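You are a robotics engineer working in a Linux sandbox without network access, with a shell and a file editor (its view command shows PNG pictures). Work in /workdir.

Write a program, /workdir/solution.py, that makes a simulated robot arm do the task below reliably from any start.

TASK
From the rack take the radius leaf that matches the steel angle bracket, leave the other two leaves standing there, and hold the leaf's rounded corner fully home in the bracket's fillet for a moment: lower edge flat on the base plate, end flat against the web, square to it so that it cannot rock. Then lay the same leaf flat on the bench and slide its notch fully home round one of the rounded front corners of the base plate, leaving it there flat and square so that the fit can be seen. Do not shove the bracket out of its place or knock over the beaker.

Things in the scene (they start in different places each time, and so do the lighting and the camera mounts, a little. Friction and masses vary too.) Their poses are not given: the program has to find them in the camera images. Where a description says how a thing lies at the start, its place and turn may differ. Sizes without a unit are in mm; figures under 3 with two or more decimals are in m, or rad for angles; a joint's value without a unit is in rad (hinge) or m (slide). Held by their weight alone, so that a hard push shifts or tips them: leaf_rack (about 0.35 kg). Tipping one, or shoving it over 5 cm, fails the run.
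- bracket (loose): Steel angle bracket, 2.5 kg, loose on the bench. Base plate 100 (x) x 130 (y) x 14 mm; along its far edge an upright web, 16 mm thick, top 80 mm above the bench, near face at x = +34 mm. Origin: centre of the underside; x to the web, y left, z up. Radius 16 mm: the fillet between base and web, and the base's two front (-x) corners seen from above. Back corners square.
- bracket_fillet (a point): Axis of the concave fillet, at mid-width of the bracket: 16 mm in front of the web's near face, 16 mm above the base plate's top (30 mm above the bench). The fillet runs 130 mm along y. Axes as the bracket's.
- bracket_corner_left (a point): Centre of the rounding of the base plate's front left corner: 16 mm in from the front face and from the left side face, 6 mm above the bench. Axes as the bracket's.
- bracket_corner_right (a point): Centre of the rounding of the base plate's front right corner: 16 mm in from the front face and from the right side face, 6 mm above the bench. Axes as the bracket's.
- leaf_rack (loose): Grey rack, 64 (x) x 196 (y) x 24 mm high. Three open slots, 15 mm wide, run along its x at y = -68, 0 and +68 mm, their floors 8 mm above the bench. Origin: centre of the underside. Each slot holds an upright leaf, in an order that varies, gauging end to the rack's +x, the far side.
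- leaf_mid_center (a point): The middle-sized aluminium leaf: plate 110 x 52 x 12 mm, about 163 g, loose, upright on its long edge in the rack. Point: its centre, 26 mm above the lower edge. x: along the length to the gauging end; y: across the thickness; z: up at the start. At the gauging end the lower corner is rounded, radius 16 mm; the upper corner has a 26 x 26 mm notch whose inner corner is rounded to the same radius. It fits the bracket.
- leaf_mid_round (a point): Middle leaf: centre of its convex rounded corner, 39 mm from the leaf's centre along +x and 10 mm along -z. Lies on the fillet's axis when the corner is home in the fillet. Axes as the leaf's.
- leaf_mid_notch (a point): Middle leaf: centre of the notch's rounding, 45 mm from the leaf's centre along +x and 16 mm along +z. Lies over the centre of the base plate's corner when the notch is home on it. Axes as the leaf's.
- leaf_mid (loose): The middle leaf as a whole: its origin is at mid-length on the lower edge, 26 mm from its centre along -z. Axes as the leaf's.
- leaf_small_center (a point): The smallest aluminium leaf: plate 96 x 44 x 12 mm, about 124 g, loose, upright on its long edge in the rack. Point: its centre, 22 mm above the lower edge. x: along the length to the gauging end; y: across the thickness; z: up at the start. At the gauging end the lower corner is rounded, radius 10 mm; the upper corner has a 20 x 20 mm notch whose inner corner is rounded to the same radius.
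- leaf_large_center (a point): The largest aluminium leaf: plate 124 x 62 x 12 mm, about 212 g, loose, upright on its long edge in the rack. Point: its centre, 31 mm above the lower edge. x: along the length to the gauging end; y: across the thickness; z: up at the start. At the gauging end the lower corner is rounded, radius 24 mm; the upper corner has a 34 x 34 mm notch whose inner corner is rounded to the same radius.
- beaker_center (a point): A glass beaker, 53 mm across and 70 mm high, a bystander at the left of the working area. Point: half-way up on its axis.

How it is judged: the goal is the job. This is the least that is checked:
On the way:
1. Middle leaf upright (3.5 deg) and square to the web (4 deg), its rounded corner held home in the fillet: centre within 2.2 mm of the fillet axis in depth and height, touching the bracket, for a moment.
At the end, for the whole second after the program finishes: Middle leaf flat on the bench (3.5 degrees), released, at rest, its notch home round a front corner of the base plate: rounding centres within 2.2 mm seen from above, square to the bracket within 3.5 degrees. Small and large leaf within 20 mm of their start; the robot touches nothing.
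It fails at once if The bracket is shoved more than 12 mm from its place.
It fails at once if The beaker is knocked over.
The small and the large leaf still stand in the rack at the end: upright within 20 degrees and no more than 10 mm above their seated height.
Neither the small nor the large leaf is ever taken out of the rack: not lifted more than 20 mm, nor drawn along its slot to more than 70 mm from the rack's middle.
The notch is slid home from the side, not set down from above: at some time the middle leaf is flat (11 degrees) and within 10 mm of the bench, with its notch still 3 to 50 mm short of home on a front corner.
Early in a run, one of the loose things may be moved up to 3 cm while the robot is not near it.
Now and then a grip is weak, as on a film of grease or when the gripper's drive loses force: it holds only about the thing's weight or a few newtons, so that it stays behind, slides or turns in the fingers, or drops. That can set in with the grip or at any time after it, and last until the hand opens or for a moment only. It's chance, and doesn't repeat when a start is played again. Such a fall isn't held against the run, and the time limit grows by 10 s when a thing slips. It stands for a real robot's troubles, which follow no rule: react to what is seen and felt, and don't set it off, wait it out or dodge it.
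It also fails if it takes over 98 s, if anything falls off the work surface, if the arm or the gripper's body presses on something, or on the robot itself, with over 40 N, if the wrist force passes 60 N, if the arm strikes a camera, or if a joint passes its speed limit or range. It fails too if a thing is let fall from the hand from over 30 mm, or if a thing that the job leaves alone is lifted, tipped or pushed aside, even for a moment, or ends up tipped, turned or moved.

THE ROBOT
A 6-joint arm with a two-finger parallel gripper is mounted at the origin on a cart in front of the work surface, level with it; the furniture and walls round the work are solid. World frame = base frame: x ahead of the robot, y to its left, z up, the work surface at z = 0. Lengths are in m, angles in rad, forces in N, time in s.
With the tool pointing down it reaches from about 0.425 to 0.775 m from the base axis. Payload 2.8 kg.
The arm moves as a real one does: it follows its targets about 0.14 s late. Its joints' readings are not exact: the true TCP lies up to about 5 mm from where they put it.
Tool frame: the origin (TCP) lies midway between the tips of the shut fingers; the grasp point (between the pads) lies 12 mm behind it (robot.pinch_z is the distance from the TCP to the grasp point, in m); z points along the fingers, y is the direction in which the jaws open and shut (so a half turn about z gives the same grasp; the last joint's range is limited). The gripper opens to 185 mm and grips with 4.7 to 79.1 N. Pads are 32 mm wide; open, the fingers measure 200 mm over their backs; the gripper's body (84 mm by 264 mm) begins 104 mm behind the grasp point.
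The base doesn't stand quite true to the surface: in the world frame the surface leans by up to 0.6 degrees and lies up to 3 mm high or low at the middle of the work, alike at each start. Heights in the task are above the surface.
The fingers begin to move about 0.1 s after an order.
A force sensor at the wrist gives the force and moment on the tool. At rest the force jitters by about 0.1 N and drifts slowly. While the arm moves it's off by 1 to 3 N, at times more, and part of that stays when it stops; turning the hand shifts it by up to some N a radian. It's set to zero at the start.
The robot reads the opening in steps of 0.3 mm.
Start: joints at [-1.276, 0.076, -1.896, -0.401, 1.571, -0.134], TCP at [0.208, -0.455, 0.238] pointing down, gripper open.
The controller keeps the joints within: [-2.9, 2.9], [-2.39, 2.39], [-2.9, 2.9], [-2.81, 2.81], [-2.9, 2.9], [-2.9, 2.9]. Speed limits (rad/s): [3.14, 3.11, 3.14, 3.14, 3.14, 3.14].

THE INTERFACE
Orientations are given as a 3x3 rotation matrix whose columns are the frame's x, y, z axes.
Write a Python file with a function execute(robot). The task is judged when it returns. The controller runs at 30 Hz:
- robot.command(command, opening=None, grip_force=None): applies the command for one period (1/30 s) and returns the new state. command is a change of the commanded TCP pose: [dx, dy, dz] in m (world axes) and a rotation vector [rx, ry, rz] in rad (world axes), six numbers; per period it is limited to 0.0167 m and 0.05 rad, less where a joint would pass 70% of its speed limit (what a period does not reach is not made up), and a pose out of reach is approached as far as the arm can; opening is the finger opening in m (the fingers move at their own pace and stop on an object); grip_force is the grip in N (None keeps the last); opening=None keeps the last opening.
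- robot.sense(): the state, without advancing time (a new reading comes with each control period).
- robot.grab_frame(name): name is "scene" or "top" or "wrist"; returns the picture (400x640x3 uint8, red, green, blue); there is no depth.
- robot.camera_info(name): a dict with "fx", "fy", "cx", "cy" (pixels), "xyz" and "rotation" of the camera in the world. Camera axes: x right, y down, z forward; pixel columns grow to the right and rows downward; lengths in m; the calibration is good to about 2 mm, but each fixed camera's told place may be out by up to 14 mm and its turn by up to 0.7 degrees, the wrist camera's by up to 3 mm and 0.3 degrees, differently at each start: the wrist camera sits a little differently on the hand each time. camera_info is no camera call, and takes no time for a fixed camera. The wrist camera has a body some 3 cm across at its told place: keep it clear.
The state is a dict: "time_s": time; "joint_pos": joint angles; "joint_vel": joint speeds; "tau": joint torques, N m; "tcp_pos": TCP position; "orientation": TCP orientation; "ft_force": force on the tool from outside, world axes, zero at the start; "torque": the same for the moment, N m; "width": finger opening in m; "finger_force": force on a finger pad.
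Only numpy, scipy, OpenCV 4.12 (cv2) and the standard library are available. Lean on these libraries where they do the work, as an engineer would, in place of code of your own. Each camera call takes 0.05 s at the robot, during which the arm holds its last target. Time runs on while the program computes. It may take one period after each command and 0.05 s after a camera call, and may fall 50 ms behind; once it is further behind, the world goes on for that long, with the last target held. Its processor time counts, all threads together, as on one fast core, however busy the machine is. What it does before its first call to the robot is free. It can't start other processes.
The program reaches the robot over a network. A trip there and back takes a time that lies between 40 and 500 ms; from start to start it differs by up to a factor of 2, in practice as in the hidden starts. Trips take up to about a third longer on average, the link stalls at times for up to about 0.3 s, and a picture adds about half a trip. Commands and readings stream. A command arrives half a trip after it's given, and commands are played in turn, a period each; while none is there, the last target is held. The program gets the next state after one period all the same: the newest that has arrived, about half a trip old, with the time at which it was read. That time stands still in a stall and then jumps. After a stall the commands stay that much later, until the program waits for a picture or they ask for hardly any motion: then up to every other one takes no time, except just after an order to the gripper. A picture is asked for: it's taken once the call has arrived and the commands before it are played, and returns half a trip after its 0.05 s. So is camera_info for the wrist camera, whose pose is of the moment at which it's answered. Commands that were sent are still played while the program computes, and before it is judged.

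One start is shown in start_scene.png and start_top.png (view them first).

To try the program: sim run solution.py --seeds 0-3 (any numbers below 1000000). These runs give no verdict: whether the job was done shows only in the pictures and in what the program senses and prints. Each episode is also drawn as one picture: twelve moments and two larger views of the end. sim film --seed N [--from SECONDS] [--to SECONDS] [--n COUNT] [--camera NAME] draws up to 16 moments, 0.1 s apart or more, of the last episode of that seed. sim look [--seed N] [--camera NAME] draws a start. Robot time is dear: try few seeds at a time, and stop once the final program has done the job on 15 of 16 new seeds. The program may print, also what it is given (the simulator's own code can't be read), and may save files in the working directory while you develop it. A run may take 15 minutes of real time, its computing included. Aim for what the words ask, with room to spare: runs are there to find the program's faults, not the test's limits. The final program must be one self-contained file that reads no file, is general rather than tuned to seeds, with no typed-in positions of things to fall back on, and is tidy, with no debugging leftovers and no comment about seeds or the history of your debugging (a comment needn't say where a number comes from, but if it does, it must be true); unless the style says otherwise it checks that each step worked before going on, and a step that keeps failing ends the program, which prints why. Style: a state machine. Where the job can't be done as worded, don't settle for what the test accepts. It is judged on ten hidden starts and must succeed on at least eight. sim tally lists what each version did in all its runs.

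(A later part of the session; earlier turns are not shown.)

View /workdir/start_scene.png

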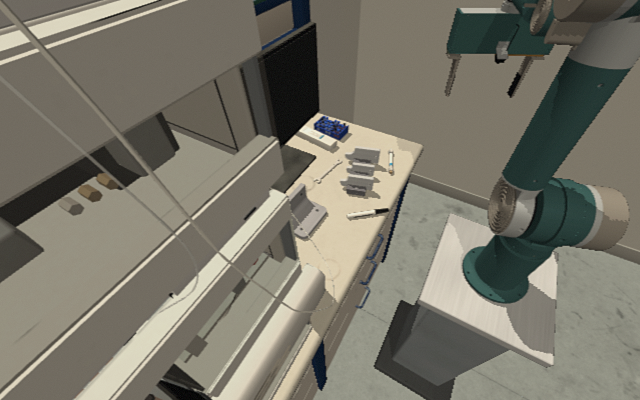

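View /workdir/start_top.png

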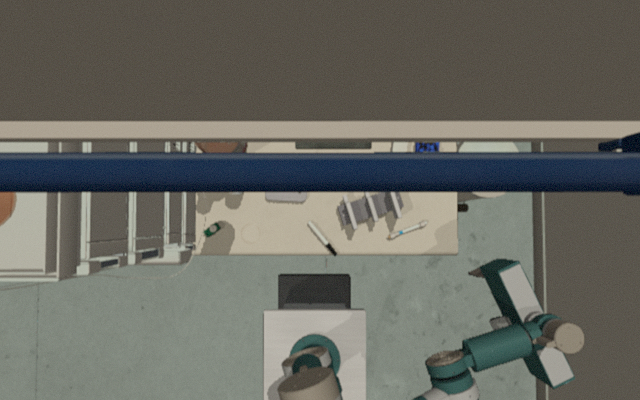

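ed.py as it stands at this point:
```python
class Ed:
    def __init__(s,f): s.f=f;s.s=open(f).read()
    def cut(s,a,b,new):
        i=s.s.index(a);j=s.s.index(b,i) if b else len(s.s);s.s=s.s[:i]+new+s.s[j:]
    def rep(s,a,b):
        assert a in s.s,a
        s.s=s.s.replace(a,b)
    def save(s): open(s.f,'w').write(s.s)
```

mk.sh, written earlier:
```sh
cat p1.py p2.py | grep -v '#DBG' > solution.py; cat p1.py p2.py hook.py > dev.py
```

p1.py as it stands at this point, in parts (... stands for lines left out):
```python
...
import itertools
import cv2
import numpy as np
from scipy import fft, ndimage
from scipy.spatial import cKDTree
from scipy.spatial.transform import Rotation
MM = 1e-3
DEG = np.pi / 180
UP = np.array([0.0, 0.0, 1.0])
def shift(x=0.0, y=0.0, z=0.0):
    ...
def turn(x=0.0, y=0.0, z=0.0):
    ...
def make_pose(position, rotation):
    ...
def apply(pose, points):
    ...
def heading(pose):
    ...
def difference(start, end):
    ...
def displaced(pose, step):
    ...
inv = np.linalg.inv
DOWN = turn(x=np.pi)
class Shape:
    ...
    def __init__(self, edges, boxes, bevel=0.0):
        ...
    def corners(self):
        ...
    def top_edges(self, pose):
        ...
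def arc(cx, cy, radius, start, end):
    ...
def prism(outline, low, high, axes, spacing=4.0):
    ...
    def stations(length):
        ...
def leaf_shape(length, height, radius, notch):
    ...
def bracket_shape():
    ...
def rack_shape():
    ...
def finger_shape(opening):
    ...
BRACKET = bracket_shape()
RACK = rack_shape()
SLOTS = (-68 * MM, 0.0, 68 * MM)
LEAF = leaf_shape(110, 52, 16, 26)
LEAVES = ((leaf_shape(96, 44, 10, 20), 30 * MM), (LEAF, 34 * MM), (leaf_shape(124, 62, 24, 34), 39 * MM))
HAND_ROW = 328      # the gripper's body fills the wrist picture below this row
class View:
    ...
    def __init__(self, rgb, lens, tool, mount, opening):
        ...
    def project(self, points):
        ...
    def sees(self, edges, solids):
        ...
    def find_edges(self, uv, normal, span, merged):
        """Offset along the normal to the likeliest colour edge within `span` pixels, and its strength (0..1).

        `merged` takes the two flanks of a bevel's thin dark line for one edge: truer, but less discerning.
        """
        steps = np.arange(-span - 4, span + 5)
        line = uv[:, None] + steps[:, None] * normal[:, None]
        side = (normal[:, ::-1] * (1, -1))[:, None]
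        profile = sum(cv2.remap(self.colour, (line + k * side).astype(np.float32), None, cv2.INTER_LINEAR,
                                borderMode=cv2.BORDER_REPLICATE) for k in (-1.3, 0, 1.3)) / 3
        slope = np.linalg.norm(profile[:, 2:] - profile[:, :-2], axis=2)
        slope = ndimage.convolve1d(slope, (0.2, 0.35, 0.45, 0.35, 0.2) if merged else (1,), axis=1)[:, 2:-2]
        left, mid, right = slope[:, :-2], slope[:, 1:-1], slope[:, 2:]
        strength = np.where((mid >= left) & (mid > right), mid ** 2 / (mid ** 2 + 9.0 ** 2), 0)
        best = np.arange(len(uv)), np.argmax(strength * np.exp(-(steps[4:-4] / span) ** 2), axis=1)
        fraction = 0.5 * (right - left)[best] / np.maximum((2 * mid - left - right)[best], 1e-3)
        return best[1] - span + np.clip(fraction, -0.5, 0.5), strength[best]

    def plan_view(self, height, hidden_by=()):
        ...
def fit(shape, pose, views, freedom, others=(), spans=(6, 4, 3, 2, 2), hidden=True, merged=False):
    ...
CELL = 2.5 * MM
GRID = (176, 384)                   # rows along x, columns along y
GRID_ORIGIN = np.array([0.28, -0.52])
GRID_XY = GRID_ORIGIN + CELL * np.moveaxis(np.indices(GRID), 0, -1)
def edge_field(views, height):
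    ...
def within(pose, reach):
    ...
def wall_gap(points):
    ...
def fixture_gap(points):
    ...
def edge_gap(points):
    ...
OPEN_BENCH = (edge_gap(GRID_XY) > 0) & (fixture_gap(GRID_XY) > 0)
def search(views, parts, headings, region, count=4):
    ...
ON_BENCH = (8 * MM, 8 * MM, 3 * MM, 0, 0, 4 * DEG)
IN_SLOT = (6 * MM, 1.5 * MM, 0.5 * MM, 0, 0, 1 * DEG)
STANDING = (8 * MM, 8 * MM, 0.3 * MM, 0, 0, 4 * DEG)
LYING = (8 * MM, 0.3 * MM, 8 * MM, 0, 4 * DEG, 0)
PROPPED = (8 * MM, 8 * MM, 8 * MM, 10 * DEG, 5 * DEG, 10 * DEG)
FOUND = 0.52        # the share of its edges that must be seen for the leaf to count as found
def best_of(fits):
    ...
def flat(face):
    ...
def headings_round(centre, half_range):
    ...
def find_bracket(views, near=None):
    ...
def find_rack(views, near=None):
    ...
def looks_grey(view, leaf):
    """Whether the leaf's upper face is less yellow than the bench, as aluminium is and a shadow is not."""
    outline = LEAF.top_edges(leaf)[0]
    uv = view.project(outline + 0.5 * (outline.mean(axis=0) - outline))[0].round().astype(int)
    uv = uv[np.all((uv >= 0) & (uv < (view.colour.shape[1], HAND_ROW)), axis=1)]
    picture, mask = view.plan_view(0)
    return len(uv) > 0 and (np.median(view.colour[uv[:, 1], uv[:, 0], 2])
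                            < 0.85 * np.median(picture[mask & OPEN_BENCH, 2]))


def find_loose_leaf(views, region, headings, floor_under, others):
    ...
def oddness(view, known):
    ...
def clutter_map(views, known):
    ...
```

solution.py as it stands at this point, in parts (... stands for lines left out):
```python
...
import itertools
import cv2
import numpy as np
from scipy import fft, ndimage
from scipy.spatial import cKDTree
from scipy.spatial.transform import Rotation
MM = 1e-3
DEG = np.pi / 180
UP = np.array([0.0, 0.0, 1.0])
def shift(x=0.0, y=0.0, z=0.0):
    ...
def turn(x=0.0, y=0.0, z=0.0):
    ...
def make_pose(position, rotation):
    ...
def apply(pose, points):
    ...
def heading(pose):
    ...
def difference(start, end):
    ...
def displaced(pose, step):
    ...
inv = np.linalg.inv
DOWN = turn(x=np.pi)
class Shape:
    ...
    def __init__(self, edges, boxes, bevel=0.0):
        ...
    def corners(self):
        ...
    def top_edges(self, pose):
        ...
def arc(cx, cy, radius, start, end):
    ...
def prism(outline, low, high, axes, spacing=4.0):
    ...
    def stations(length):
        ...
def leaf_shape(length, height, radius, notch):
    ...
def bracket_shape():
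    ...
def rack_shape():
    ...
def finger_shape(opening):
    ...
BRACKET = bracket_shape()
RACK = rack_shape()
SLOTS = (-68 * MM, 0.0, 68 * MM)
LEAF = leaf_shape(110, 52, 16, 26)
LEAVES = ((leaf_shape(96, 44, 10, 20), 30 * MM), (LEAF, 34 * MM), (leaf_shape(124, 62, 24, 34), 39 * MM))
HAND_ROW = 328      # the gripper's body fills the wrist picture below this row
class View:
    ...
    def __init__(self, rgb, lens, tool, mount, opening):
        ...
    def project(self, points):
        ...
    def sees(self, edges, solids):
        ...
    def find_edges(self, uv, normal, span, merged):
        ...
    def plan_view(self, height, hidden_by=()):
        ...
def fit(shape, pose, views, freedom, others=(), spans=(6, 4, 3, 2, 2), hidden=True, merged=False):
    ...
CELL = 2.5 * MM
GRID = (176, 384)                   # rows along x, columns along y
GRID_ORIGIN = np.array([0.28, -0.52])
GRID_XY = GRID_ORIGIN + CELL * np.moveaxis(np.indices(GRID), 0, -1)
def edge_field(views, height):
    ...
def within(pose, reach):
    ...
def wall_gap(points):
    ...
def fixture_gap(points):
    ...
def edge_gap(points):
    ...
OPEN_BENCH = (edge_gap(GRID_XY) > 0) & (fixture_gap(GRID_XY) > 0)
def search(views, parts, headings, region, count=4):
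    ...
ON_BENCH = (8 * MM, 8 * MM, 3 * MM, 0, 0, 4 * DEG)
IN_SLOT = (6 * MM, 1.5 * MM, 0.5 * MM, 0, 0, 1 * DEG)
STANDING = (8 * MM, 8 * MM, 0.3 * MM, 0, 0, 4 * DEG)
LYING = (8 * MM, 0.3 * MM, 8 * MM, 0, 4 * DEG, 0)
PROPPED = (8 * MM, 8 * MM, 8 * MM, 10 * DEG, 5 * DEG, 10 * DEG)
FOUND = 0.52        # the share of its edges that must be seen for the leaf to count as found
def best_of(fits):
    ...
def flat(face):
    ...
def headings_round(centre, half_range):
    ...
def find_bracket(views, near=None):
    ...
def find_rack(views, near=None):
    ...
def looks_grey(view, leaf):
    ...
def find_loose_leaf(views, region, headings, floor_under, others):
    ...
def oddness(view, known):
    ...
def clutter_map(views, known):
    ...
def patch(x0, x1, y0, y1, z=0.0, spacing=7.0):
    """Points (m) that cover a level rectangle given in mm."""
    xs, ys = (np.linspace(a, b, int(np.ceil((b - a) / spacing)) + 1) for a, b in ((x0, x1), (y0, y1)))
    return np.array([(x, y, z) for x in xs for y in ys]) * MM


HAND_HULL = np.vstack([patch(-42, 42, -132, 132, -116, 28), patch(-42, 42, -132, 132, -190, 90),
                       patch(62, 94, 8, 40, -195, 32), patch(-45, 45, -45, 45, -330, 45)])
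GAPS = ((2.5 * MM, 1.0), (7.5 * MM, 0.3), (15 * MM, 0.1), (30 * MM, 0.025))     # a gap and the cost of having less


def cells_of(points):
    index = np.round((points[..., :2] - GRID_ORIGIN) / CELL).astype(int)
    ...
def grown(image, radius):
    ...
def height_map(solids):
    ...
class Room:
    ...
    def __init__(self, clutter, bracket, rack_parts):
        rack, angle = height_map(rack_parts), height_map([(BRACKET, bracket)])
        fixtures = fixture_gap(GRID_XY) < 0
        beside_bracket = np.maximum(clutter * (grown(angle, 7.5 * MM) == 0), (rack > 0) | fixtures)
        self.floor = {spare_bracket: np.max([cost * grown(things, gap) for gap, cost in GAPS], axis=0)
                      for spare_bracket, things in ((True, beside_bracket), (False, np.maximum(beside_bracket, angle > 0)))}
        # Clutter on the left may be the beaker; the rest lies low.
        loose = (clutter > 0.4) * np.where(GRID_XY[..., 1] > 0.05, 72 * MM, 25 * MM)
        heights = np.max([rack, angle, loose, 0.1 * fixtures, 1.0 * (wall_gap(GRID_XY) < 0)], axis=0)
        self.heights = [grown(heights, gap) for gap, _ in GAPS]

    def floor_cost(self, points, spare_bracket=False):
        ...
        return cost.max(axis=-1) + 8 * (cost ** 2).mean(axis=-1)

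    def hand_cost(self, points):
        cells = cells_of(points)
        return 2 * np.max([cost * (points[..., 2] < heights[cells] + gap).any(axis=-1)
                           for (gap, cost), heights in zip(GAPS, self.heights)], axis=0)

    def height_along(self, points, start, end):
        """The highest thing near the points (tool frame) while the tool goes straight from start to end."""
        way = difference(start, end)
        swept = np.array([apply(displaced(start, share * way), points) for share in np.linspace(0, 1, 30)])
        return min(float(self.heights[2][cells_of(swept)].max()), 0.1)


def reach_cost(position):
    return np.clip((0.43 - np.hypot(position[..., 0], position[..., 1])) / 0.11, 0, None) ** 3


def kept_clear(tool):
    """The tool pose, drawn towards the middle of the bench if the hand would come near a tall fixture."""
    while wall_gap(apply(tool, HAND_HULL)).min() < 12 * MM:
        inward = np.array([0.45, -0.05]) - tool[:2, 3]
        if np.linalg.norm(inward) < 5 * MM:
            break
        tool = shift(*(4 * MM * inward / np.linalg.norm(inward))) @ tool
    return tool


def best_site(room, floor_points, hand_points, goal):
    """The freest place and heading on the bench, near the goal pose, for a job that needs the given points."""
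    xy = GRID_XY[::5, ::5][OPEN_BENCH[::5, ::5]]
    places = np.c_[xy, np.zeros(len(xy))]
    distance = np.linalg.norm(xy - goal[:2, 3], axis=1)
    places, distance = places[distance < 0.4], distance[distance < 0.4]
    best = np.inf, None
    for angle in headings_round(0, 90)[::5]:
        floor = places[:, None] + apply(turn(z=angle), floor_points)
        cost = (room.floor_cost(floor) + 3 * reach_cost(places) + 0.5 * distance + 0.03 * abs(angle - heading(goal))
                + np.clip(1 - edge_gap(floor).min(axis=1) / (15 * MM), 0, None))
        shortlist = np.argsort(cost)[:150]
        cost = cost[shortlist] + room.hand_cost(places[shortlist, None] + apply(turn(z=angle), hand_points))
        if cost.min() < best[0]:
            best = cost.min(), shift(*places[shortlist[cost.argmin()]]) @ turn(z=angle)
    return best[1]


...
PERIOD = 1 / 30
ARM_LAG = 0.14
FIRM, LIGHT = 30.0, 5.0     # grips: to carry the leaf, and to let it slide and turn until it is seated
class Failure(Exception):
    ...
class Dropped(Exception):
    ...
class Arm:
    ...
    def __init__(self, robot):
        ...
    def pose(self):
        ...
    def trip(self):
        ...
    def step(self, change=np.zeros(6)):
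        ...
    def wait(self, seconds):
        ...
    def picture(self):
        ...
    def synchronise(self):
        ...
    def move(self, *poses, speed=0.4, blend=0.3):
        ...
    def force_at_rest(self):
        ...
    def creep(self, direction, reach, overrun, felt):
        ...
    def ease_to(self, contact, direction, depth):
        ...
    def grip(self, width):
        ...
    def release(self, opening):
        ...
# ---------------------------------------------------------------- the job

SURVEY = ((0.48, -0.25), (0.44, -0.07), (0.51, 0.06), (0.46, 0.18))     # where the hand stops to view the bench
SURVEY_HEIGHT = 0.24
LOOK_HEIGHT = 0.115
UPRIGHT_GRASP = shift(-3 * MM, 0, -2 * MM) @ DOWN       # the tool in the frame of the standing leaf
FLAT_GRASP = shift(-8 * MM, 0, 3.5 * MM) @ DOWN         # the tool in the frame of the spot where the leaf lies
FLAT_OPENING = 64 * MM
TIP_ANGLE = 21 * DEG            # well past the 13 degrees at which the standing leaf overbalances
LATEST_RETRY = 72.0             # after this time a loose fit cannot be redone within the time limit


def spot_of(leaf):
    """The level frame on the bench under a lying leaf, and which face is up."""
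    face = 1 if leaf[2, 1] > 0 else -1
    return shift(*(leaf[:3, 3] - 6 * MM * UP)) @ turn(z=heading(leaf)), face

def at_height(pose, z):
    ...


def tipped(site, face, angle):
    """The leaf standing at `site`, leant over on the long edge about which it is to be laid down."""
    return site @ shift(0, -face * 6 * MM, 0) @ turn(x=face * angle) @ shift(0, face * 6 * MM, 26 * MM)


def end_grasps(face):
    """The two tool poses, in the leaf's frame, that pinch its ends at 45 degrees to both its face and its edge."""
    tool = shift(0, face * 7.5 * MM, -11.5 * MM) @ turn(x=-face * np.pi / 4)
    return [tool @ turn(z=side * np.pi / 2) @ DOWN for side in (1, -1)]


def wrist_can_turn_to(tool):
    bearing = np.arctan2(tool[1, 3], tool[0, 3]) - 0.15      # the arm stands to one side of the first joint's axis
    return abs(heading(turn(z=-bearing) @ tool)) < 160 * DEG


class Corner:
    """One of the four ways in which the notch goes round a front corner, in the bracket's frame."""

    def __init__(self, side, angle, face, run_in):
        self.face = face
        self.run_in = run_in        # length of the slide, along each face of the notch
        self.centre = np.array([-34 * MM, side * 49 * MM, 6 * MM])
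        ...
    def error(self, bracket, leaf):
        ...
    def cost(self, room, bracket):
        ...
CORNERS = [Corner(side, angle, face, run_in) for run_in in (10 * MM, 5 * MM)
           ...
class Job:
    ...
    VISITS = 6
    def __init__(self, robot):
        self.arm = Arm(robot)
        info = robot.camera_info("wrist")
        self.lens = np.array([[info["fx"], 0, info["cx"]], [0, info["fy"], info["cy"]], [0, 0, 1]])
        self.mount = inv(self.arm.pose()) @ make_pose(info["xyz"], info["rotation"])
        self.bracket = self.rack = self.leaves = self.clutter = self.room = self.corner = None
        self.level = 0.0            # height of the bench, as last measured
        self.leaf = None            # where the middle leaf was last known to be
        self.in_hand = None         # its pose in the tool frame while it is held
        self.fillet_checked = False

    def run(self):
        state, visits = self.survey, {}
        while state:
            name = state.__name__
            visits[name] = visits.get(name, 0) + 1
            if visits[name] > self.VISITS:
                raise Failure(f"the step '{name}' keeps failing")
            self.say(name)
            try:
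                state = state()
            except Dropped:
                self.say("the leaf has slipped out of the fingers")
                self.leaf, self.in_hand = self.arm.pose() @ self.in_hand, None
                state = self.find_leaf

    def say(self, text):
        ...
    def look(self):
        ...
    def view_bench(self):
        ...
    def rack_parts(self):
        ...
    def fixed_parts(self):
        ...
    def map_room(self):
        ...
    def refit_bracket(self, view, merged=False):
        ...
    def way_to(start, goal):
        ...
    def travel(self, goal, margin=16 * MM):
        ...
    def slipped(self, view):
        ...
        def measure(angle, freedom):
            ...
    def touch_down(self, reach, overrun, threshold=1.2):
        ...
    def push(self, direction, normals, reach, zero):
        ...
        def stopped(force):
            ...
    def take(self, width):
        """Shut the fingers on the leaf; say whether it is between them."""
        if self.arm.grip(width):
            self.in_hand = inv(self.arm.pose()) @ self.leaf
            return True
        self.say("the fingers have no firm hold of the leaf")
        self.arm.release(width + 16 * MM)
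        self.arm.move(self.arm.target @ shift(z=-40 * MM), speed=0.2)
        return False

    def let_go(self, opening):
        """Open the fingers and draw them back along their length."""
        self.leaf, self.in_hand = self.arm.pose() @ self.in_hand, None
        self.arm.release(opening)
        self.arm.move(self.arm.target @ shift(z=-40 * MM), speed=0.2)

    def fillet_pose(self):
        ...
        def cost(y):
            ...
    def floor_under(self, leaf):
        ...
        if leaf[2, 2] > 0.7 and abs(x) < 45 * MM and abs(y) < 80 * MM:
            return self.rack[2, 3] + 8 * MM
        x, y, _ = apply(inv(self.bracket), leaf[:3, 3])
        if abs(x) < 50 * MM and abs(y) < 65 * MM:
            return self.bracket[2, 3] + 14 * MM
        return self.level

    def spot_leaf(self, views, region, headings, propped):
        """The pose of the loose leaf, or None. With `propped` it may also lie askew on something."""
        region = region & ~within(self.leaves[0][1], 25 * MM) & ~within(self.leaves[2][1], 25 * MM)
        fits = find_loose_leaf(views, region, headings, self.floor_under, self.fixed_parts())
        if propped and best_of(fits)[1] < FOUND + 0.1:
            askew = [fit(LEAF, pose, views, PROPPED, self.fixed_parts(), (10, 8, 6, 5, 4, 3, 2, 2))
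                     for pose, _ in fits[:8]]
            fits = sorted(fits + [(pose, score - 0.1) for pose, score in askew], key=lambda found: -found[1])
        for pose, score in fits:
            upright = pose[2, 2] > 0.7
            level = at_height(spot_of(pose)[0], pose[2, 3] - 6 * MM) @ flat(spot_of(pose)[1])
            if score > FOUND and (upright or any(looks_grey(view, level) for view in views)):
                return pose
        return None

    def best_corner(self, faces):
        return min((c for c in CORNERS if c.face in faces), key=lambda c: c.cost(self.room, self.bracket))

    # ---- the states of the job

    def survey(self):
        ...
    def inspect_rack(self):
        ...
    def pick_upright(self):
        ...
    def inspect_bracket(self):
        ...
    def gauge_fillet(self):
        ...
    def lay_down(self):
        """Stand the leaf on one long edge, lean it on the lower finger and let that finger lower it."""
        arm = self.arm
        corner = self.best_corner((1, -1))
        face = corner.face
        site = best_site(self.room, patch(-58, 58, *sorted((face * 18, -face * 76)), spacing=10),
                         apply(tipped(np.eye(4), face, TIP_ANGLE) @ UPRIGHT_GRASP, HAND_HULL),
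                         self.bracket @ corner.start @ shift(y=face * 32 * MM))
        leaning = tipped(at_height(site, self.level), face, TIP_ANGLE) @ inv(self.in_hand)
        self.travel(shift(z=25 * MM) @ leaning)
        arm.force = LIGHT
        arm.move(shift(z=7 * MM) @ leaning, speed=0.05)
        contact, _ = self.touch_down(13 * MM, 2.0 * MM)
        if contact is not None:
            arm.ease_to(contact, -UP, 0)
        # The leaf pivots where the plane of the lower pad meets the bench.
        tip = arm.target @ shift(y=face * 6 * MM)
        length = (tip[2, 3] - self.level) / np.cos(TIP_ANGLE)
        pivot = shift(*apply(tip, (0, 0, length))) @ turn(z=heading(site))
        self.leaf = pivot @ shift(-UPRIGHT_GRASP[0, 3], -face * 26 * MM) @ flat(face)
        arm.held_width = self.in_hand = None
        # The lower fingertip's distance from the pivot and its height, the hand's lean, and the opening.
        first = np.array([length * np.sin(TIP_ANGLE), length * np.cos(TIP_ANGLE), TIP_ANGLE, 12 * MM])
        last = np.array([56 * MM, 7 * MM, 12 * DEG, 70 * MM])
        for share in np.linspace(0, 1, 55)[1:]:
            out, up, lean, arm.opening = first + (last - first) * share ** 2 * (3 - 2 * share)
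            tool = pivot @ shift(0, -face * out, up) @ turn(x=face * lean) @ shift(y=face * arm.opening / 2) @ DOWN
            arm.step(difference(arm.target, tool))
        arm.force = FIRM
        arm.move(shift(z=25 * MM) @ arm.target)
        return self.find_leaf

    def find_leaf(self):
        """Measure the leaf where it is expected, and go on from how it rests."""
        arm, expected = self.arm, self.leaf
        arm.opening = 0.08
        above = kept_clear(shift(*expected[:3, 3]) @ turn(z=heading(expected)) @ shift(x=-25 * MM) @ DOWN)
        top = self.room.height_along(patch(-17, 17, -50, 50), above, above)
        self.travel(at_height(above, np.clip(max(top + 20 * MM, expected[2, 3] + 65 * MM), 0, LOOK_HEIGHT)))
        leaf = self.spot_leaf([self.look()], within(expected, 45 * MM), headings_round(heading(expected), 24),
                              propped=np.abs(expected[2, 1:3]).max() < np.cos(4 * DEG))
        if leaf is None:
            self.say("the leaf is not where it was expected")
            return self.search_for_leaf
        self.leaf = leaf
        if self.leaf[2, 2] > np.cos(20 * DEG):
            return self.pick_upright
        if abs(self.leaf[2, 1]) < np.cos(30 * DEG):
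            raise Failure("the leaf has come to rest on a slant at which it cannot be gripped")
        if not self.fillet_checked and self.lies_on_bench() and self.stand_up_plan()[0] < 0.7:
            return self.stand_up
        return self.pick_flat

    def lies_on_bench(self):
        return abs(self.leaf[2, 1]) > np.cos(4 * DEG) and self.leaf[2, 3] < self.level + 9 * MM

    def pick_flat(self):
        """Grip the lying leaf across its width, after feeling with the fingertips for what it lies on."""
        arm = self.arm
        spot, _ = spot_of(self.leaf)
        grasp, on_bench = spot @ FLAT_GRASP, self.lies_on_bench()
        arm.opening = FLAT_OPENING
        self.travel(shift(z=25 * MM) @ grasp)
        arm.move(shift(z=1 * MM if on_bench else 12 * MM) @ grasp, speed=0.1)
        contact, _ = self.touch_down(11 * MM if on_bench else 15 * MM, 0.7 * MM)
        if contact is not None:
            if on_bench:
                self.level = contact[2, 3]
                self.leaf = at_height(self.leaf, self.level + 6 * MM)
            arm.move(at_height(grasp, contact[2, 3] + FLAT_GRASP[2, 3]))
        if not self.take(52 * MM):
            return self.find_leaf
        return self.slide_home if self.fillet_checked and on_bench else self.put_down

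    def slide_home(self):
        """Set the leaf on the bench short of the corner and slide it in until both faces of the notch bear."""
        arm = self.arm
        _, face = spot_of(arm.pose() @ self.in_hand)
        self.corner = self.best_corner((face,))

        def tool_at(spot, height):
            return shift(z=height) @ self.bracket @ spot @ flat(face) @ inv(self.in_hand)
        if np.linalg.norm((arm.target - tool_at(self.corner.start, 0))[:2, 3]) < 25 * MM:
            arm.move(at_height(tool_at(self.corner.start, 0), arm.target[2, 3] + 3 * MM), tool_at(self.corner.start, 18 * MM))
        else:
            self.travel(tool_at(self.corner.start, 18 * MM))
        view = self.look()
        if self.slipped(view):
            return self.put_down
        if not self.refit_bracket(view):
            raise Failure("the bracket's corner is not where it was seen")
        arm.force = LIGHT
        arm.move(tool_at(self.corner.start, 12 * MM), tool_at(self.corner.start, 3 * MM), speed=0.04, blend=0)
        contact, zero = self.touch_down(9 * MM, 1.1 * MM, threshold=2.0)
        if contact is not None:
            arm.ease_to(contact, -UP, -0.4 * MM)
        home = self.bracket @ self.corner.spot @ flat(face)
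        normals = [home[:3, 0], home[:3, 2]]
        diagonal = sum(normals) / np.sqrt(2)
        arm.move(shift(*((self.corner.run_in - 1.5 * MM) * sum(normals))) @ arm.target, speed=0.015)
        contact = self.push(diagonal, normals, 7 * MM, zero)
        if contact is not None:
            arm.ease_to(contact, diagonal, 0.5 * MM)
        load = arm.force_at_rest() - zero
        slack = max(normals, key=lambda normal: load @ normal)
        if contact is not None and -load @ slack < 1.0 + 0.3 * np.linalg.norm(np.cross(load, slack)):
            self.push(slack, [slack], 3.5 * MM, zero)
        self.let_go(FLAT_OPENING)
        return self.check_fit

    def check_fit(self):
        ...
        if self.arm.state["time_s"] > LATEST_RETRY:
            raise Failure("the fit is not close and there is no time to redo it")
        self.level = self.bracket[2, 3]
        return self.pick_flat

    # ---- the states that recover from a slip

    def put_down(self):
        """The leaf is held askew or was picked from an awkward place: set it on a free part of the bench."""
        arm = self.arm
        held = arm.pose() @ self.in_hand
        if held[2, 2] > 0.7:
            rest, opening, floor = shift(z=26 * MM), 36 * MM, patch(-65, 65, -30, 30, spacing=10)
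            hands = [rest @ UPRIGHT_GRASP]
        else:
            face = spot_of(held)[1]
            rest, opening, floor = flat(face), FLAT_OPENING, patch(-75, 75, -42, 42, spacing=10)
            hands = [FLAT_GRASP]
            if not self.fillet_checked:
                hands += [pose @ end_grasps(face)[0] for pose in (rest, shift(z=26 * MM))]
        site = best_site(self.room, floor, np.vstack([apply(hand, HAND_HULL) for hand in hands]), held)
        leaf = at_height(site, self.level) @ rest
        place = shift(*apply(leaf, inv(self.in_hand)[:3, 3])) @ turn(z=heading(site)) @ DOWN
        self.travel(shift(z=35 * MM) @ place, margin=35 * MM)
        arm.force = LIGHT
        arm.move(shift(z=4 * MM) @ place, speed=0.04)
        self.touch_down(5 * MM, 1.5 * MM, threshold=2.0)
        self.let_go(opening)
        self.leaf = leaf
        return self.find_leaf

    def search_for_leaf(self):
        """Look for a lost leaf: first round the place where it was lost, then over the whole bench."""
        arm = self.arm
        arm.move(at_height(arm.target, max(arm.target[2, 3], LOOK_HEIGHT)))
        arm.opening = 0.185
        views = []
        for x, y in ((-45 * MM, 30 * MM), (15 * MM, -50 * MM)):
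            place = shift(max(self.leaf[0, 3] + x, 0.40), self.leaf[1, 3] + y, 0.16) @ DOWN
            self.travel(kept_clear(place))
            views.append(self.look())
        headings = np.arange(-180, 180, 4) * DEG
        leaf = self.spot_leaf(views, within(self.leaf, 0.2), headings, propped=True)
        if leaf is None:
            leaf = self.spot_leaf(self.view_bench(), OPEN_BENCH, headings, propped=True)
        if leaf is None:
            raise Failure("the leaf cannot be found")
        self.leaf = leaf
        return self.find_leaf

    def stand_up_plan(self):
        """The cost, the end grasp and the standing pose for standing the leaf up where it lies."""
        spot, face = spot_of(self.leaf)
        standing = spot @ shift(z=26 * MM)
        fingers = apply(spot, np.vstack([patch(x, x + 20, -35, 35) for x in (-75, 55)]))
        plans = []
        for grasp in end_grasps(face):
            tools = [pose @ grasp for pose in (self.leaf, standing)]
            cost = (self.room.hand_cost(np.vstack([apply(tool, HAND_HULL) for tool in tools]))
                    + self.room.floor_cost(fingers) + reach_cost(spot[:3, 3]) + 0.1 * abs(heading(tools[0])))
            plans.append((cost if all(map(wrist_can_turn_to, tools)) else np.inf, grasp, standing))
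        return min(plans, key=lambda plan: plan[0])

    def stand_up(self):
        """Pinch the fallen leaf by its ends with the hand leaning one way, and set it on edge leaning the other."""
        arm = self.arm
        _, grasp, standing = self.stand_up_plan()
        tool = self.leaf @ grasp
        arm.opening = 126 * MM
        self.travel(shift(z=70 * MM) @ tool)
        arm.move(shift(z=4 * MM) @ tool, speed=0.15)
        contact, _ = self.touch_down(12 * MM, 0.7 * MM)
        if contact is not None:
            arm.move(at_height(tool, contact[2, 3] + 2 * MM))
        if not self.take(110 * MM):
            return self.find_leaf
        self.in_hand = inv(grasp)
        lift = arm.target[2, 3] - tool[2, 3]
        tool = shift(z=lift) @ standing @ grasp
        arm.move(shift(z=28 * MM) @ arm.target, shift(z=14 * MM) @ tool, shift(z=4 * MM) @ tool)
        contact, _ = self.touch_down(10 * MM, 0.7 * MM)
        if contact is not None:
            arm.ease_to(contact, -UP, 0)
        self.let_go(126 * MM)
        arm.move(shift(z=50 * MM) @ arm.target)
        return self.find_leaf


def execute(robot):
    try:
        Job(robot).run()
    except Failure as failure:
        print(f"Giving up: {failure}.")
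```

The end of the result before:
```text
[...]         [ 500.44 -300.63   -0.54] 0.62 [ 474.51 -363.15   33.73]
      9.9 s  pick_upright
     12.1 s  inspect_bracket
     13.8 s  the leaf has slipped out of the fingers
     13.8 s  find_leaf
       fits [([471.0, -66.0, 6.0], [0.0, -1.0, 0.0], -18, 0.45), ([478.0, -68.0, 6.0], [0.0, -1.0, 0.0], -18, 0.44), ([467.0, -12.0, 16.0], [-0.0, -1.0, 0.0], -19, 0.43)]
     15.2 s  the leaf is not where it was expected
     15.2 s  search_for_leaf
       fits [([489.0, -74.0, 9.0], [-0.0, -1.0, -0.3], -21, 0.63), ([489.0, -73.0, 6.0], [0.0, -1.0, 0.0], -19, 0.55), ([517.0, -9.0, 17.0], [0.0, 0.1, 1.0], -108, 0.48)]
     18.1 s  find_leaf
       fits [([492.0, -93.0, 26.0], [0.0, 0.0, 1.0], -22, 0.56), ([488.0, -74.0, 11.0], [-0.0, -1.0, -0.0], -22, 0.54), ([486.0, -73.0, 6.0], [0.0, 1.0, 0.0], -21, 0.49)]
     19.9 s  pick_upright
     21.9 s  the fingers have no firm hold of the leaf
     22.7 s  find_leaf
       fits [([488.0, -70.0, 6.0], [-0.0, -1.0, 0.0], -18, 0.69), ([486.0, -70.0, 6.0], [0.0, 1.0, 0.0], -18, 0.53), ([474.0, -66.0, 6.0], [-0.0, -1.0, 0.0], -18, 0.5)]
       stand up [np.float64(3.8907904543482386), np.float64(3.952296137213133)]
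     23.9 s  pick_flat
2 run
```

```bash
cd /workdir; python3 - <<'E'
import pickle,cv2,numpy as np
a=pickle.load(open('d/run_379727.pkl','rb'))['views'];b=pickle.load(open('d/run_393402.pkl','rb'))['views']
cv2.imwrite('m.png',np.vstack([np.hstack([a[k]['rgb'] for k in (5,6,7)]),np.hstack([b[k]['rgb'] for k in (5,6,8)])])[...,::-1])
E
sim film --seed 12 --from 44 --to 51.2 --n 4 --camera scene
```

View /workdir/m.png

View /workdir/pics/part_2_12.png

```text
picture: /workdir/pics/part_2_12.png
```

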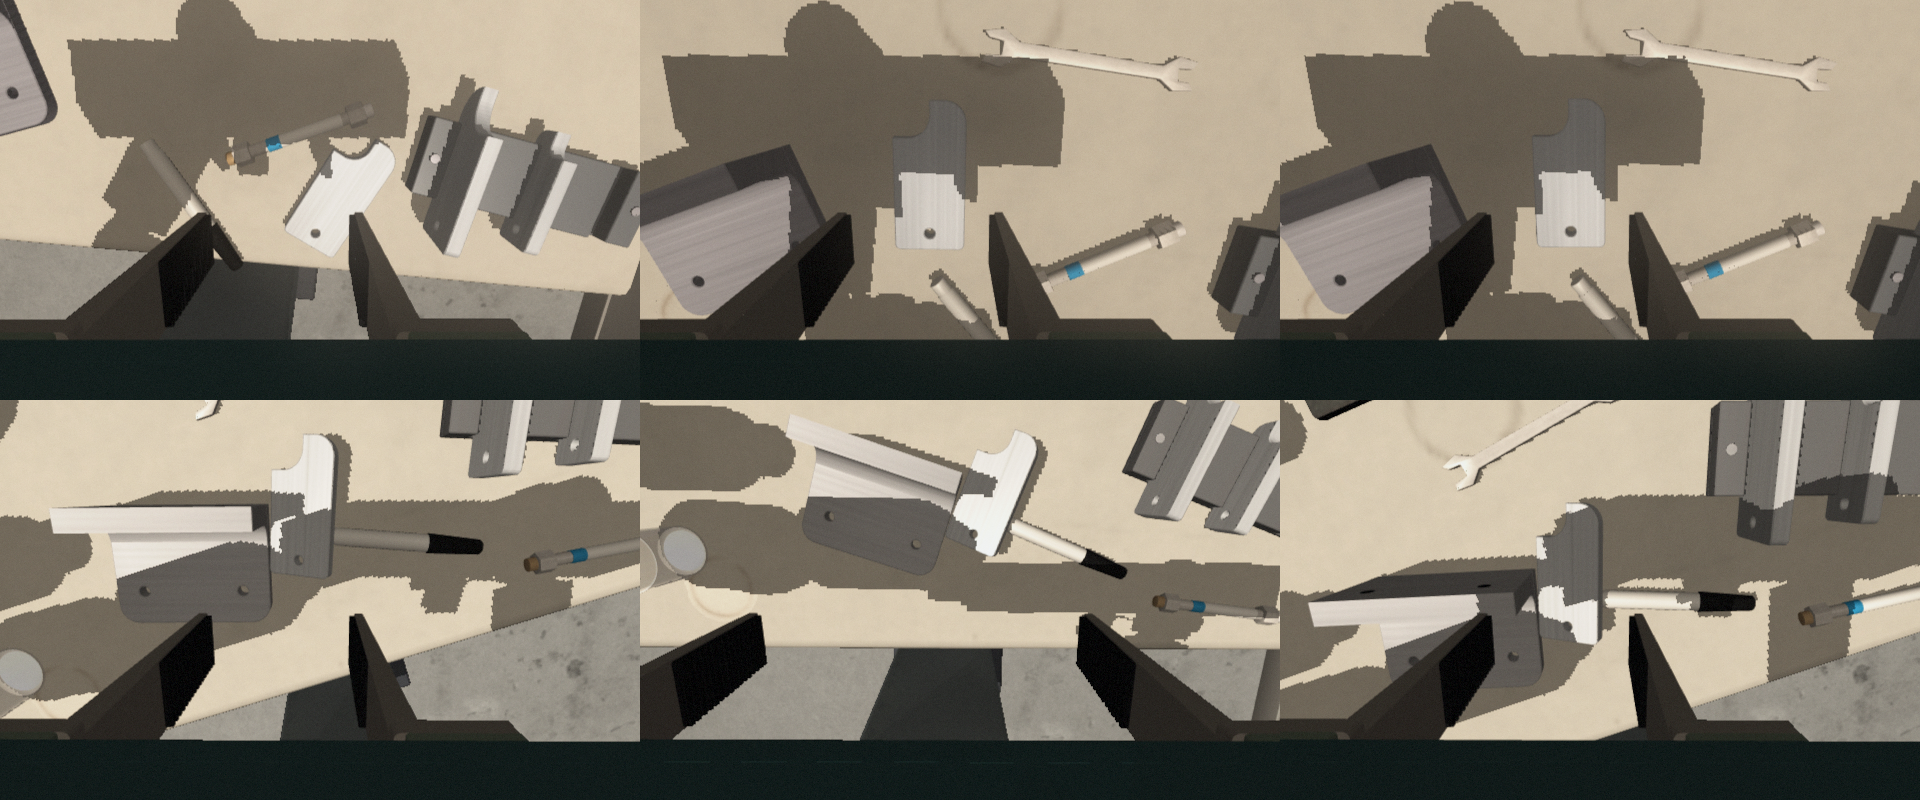

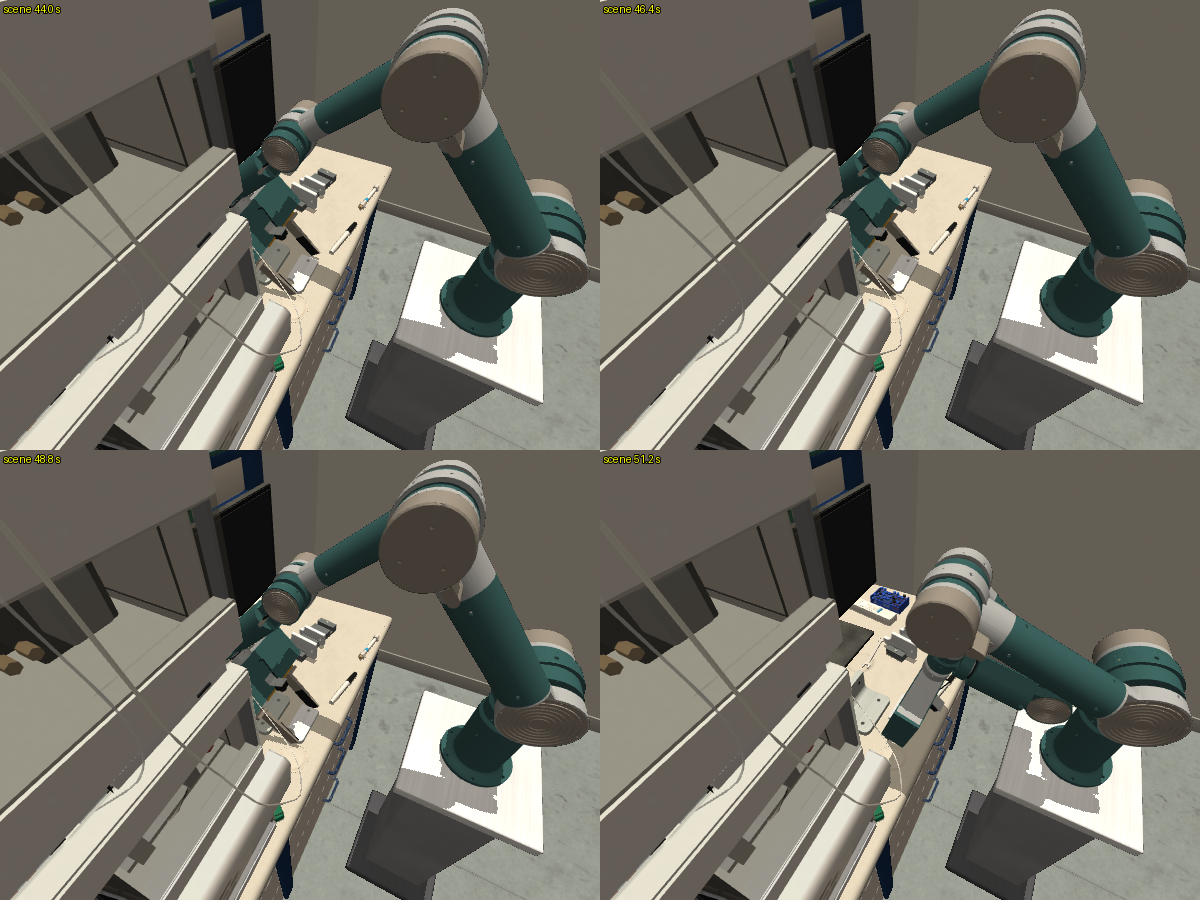

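```bash
cd /workdir; python3 - <<'E'
from ed import Ed
e=Ed('p1.py')
e.rep("for k in (-1.3, 0, 1.3)) / 3","for k in (-2, -1, 0, 1, 2)) / 5")
e.rep("mid ** 2 + 9.0 ** 2","mid ** 2 + 7.0 ** 2")
e.save()
e=Ed('p2.py')
e.rep("patch(-45, 45, -45, 45, -330, 45)])","*(patch(-45, 45, -45, 45, z, 45) for z in (-330, -430))])")
e.rep("        rack, angle = height_map(rack_parts), height_map([(BRACKET, bracket)])\n","        rack, angle = height_map(rack_parts), height_map([(BRACKET, bracket)])\n        self.solid = np.maximum(rack, angle)\n")
e.rep("    def height_along(",'''    def depth_in_solid(self, points):
        """How far the points lie below the top of the rack or the bracket, at most."""
        heights = self.solid[cells_of(points)]
        return float(np.max((heights - points[..., 2]) * (heights > 0)))

    def height_along(''')
e.rep("def kept_clear",'''def arm_cost(tools):
    """For tool poses (..., 4, 4): a leaning hand must not fold the wrist into the arm, nor the last joint run out."""
    wrist = tools[..., :2, 3] - 0.33 * tools[..., :2, 2]
    radius = np.linalg.norm(wrist, axis=-1)
    return np.clip((np.abs(radius - 0.57) - 0.17) / 0.06, 0, None) ** 2 + 10.0 * ~wrist_can_turn_to(tools)


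def wrist_can_turn_to(tools):
    wrist = tools[..., :2, 3] - 0.33 * tools[..., :2, 2]
    bearing = np.arctan2(wrist[..., 1], wrist[..., 0]) - 0.15       # the arm is set off from the first joint's axis
    return np.cos(np.arctan2(tools[..., 1, 0], tools[..., 0, 0]) - bearing) > np.cos(160 * DEG)


def kept_clear''')
e.cut("def wrist_can_turn_to(tool):","class Corner","")
e.cut("def best_site","# ------",'''def best_site(room, floor_points, tools, goal, half_range=90):
    """The cost and the pose of the freest site near the goal, for floor points and tool poses in the site's frame."""
    xy = GRID_XY[::5, ::5][(OPEN_BENCH & within(goal, 0.45))[::5, ::5]]
    distance = np.linalg.norm(xy - goal[:2, 3], axis=1)
    hand_points = np.vstack([apply(tool, HAND_HULL) for tool in tools])
    places = np.c_[xy, np.zeros(len(xy))]
    best = np.inf, None
    for angle in headings_round(0, half_range)[::5]:
        sites = np.tile(turn(z=angle), (len(xy), 1, 1))
        sites[:, :3, 3] = places
        floor = places[:, None] + apply(turn(z=angle), floor_points)
        cost = (room.floor_cost(floor) + np.clip(1 - edge_gap(floor).min(axis=1) / (15 * MM), 0, None)
                + 3 * reach_cost(places) + np.max([arm_cost(sites @ tool) for tool in tools], axis=0)
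                + 0.5 * distance + 0.03 * abs(angle - heading(goal)))
        shortlist = np.flatnonzero(cost < min(best[0], cost.min() + 1))
        if len(shortlist):
            cost = cost[shortlist] + room.hand_cost(places[shortlist, None] + apply(turn(z=angle), hand_points))
            if cost.min() < best[0]:
                best = cost.min(), sites[shortlist[cost.argmin()]]
    return best


''')
e.cut("def end_grasps","class Corner",'''def end_grasp(face, lean, side):
    """The tool, in the lying leaf's frame, pinching the leaf's ends with one corner of each pad.

    It leans by `lean` towards the leaf's top edge; `side` picks one of the grasp's two half turns.
    """
    corner = shift(0, -face * 4 * MM, max(32 * np.cos(lean) - 23.5, -4) * MM)
    return corner @ turn(x=face * (lean - np.pi / 2)) @ shift(y=face * 16 * MM) @ turn(z=side * np.pi / 2) @ DOWN


''')
e.rep('''        site = best_site(self.room, patch(-58, 58, *sorted((face * 18, -face * 76)), spacing=10),
                         apply(tipped(np.eye(4), face, TIP_ANGLE) @ UPRIGHT_GRASP, HAND_HULL),
                         self.bracket @ corner.start @ shift(y=face * 32 * MM))
''','''        cost, site = best_site(self.room, patch(-58, 58, *sorted((face * 18, -face * 76)), spacing=10),
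                               [tipped(np.eye(4), face, TIP_ANGLE) @ UPRIGHT_GRASP],
                               self.bracket @ corner.start @ shift(y=face * 32 * MM))
''')
e.rep("heading(site) / DEG) #DBG","heading(site) / DEG, round(cost, 2)) #DBG")
e.cut("    def spot_leaf(","    def best_corner",'''    def spot_leaf(self, views, region, headings):
        """The pose of the loose leaf, or None. With more than one view it may also be propped on something."""
        region = region & ~within(self.leaves[0][1], 25 * MM) & ~within(self.leaves[2][1], 25 * MM)
        fits = find_loose_leaf(views, region, headings, self.floor_under, self.fixed_parts())
        if len(views) > 1:
            askew = [fit(LEAF, shift(z=6 * MM) @ pose @ turn(x=roll * DEG), views, PROPPED, self.fixed_parts(),
                         (10, 8, 6, 4, 3, 2, 2)) for pose, _ in fits[:3] for roll in (-14, 0, 14)]
            fits = sorted(fits + [(pose, score - 0.06) for pose, score in askew], key=lambda found: -found[1])
        print("   fits", [(np.round(p[:3, 3] / MM).tolist(), np.round(p[2, :3], 1).tolist(), round(heading(p) / DEG), round(s, 2)) for p, s in fits[:3]]) #DBG
        for pose, score in fits:
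            if score > FOUND and any(looks_grey(view, pose) for view in views):
                return pose
        return None

    def next_for_leaf(self):
        """The state that takes up the leaf as it now rests."""
        if self.leaf[2, 2] > np.cos(20 * DEG):
            return self.pick_upright
        if abs(self.leaf[2, 1]) < np.cos(35 * DEG):
            raise Failure("the leaf has come to rest on a slant at which it cannot be gripped")
        on_bench = abs(self.leaf[2, 1]) > np.cos(4 * DEG) and self.leaf[2, 3] < self.level + 9 * MM
        if on_bench and not self.fillet_checked and self.stand_up_plan(self.leaf)[0] < CROWDED:
            return self.stand_up
        fingers = apply(spot_of(self.leaf)[0] @ FLAT_GRASP, FINGERTIPS)
        if on_bench and self.room.depth_in_solid(fingers) <= 0:
            return self.pick_flat
        return self.pick_askew

''')
e.cut("        leaf = self.spot_leaf([self.look()]","    def pick_flat",'''        leaf = self.spot_leaf([self.look()], within(expected, 45 * MM), headings_round(heading(expected), 24))
        if leaf is None:
            self.say("the leaf is not where it was expected")
            return self.search_for_leaf
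        self.leaf = leaf
        # One view does not tell whether a leaf that has fallen lies flat.
        return self.search_for_leaf if self.fallen and leaf[2, 2] < 0.7 else self.next_for_leaf()

''')
e.rep("        self.fillet_checked = False\n","        self.fallen = False         # whether it got there by a fall\n        self.fillet_checked = False\n")
e.rep("self.leaf, self.in_hand = self.arm.pose() @ self.in_hand, None\n                state","self.leaf, self.in_hand, self.fallen = self.arm.pose() @ self.in_hand, None, True\n                state")
e.rep("            self.in_hand = inv(self.arm.pose()) @ self.leaf\n","            self.in_hand, self.fallen = inv(self.arm.pose()) @ self.leaf, False\n")
e.cut("    def pick_flat","    def slide_home",'''    def pick_flat(self):
        """Grip the lying leaf across its width, after feeling for the bench with the fingertips."""
        arm = self.arm
        grasp = spot_of(self.leaf)[0] @ FLAT_GRASP
        arm.opening = FLAT_OPENING
        self.travel(shift(z=25 * MM) @ grasp)
        arm.move(shift(z=0.5 * MM) @ grasp, speed=0.08)
        contact, _ = self.touch_down(10 * MM, 0.8 * MM)
        if contact is None:
            self.say("the bench was not felt")
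            return self.find_leaf
        self.level = contact[2, 3]
        self.leaf = at_height(self.leaf, self.level + 6 * MM)
        arm.move(at_height(grasp, self.level + FLAT_GRASP[2, 3]))
        if not self.take(52 * MM):
            return self.find_leaf
        return self.slide_home if self.fillet_checked else self.put_down

''')
e.rep("FLAT_OPENING = 64 * MM\n","FLAT_OPENING = 64 * MM\nFINGERTIPS = np.vstack([patch(-18, 18, y, y + 12, spacing=4) for y in (-42, 30)])      # at that opening\nCROWDED = 1.0                   # the cost above which there is no room for a manoeuvre\n")
e.cut("    def put_down","def execute",'''    def put_down(self):
        """The leaf is held askew or was picked from an awkward place: set it on a free part of the bench."""
        arm = self.arm
        held = arm.pose() @ self.in_hand
        if held[2, 2] > 0.7:
            rest, opening = shift(z=26 * MM), 36 * MM
            floor, tools = patch(-65, 65, -30, 30, spacing=10), [rest @ UPRIGHT_GRASP]
        else:
            face = spot_of(held)[1]
            rest, opening = flat(face), FLAT_OPENING
            floor, tools = patch(-75, 75, -42, 42, spacing=10), [FLAT_GRASP]
            if not self.fillet_checked:
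                tools.append(rest @ end_grasp(face, 30 * DEG, face))
        _, site = best_site(self.room, floor, tools, held)
        leaf = at_height(site, self.level) @ rest
        place = leaf @ inv(self.in_hand)
        self.travel(shift(z=35 * MM) @ place, margin=35 * MM)
        arm.force = LIGHT
        arm.move(shift(z=3 * MM) @ place, speed=0.04)
        self.touch_down(4 * MM, 1.5 * MM, threshold=2.0)
        self.let_go(opening)
        self.leaf = leaf
        return self.find_leaf

    def search_for_leaf(self):
        """Look at a lost or fallen leaf from two sides; if it is not near, look over the whole bench."""
        arm = self.arm
        arm.move(at_height(arm.target, max(arm.target[2, 3], LOOK_HEIGHT)))
        arm.opening = 0.185
        views = []
        for x, y in ((-50 * MM, 45 * MM), (0, -75 * MM)):
            place = shift(max(self.leaf[0, 3] + x, 0.40), self.leaf[1, 3] + y, 0.14) @ DOWN
            self.travel(kept_clear(place))
            views.append(self.look())
        self.refit_bracket(views[0])
        headings = np.arange(-180, 180, 4) * DEG
        leaf = self.spot_leaf(views, within(self.leaf, 0.16), headings)
        if leaf is not None:
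            self.leaf = leaf
            return self.next_for_leaf()
        leaf = self.spot_leaf(self.view_bench(), OPEN_BENCH, headings)
        if leaf is None:
            raise Failure("the leaf cannot be found")
        self.leaf = leaf
        return self.search_for_leaf

    def pick_askew(self):
        """Grip a leaf that lies on or against something, wherever along it both fingers find room."""
        arm = self.arm
        base = self.leaf @ inv(flat(spot_of(self.leaf)[1]))
        grasps = [base @ shift(x * MM, 0, z * MM) @ DOWN for z in (4, 7) for x in (-8, 5, -22, 18, -36, 32)]

        def free(tool):
            tips = apply(tool, FINGERTIPS)
            return (self.room.depth_in_solid(tips) <= 0 and tips[:, 2].min() > self.level - 2 * MM
                    and self.room.hand_cost(apply(tool, HAND_HULL)) < CROWDED)
        grasp = min(filter(free, grasps), default=None,
                    key=lambda tool: round(self.room.floor_cost(apply(tool, FINGERTIPS), spare_bracket=True), 0))
        if grasp is None:
            raise Failure("there is no room for the fingers beside the fallen leaf")
        arm.opening = FLAT_OPENING
        self.travel(shift(z=50 * MM) @ grasp)
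        arm.move(shift(z=15 * MM) @ grasp, speed=0.1)
        contact, _ = self.touch_down(15 * MM, 1.0 * MM)
        if contact is not None:
            arm.ease_to(contact, -UP, -1 * MM)
        if not self.take(52 * MM):
            return self.search_for_leaf
        return self.put_down

    def stand_up_plan(self, leaf):
        """The cost, the end grasp and the site for standing up the lying leaf."""
        spot, face = spot_of(leaf)
        fingers = apply(spot, np.vstack([patch(x, x + 16, -25, 25) for x in (-72, 56)]))
        best = np.inf, None, None
        for lean, side in itertools.product((45 * DEG, 30 * DEG, 60 * DEG), (face, -face)):
            grasp = end_grasp(face, lean, side)
            cost = (self.room.floor_cost(fingers) + self.room.hand_cost(apply(leaf @ grasp, HAND_HULL))
                    + arm_cost(leaf @ grasp))
            if cost < min(best[0] - 0.2, CROWDED):
                more, site = best_site(self.room, patch(-75, 75, -35, 35, spacing=10), [shift(z=26 * MM) @ grasp], spot, 45)
                best = min(best, (cost + more, grasp, site), key=lambda plan: plan[0])
        print("   stand up", best[0]) #DBG
        return best

    def stand_up(self):
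        """Pinch the fallen leaf by its ends with the hand leaning one way, and set it on edge leaning the other."""
        arm = self.arm
        _, grasp, site = self.stand_up_plan(self.leaf)
        tool = self.leaf @ grasp
        arm.opening = 124 * MM
        self.travel(shift(z=80 * MM) @ tool)
        arm.move(shift(z=2 * MM) @ tool, speed=0.15)
        contact, _ = self.touch_down(10 * MM, 0.8 * MM)
        if contact is None:
            self.say("the bench was not felt")
            return self.find_leaf
        self.leaf = shift(z=contact[2, 3] + 2 * MM - tool[2, 3]) @ self.leaf
        arm.move(self.leaf @ grasp)
        if not self.take(110 * MM):
            return self.find_leaf
        tool = at_height(site, self.leaf[2, 3] + 20 * MM) @ inv(self.in_hand)
        self.travel(shift(z=25 * MM) @ tool, margin=50 * MM)
        arm.move(shift(z=4 * MM) @ tool, speed=0.08)
        contact, _ = self.touch_down(10 * MM, 0.8 * MM)
        if contact is not None:
            arm.ease_to(contact, -UP, 0)
        self.let_go(124 * MM)
        arm.move(shift(z=50 * MM) @ arm.target)
        return self.find_leaf


''')
e.save()
e=Ed('p1.py')
e.rep('''    outline = LEAF.top_edges(leaf)[0]
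    uv = view.project(outline + 0.5 * (outline.mean(axis=0) - outline))[0].round().astype(int)
''','''    inside = np.array([(x, 0, z) for x in range(-45, 25, 5) for z in (-10, 0, 10)]) * MM
    inside[:, 2] = 26 * MM if leaf[2, 2] > 0.7 else inside[:, 2]
    uv = view.project(apply(leaf, inside))[0].round().astype(int)
''')
e.save()
E
sh mk.sh; python3 - <<'E'
from solution import *
np.set_printoptions(precision=1,suppress=True)
for f in (1,-1):
  for l in (30,45,60):
    g=end_grasp(f,l*DEG,1);c=np.array([[16,0,0],[-16,0,0],[0,0,-100]])*MM
    print(f,l,apply(flat(f)@g,c).ravel()*1e3,apply(shift(z=.026)@g,c).ravel()*1e3)
E
```

```text
1 30 [  0.   23.5  18.   -0.   -4.2   2.   -0.  -40.4  96.6] [ 0.  12.   2.5 -0.  -4.  30.2 -0.  90.6 66.4]
1 45 [  0.   23.5  24.6  -0.    0.9   2.   -0.  -58.5  84. ] [ 0.  18.6  2.5 -0.  -4.  25.1 -0.  78.  84.5]
1 60 [  0.   20.   29.7  -0.    4.    2.   -0.  -74.6  65.9] [  0.   23.7   6.   -0.   -4.   22.   -0.   59.9 100.6]
-1 30 [  0.    4.2   2.   -0.  -23.5  18.   -0.   40.4  96.6] [  0.    4.   30.2  -0.  -12.    2.5  -0.  -90.6  66.4]
-1 45 [  0.   -0.9   2.   -0.  -23.5  24.6  -0.   58.5  84. ] [  0.    4.   25.1  -0.  -18.6   2.5  -0.  -78.   84.5]
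-1 60 [  0.   -4.    2.   -0.  -20.   29.7  -0.   74.6  65.9] [  0.    4.   22.   -0.  -23.7   6.   -0.  -59.9 100.6]
```

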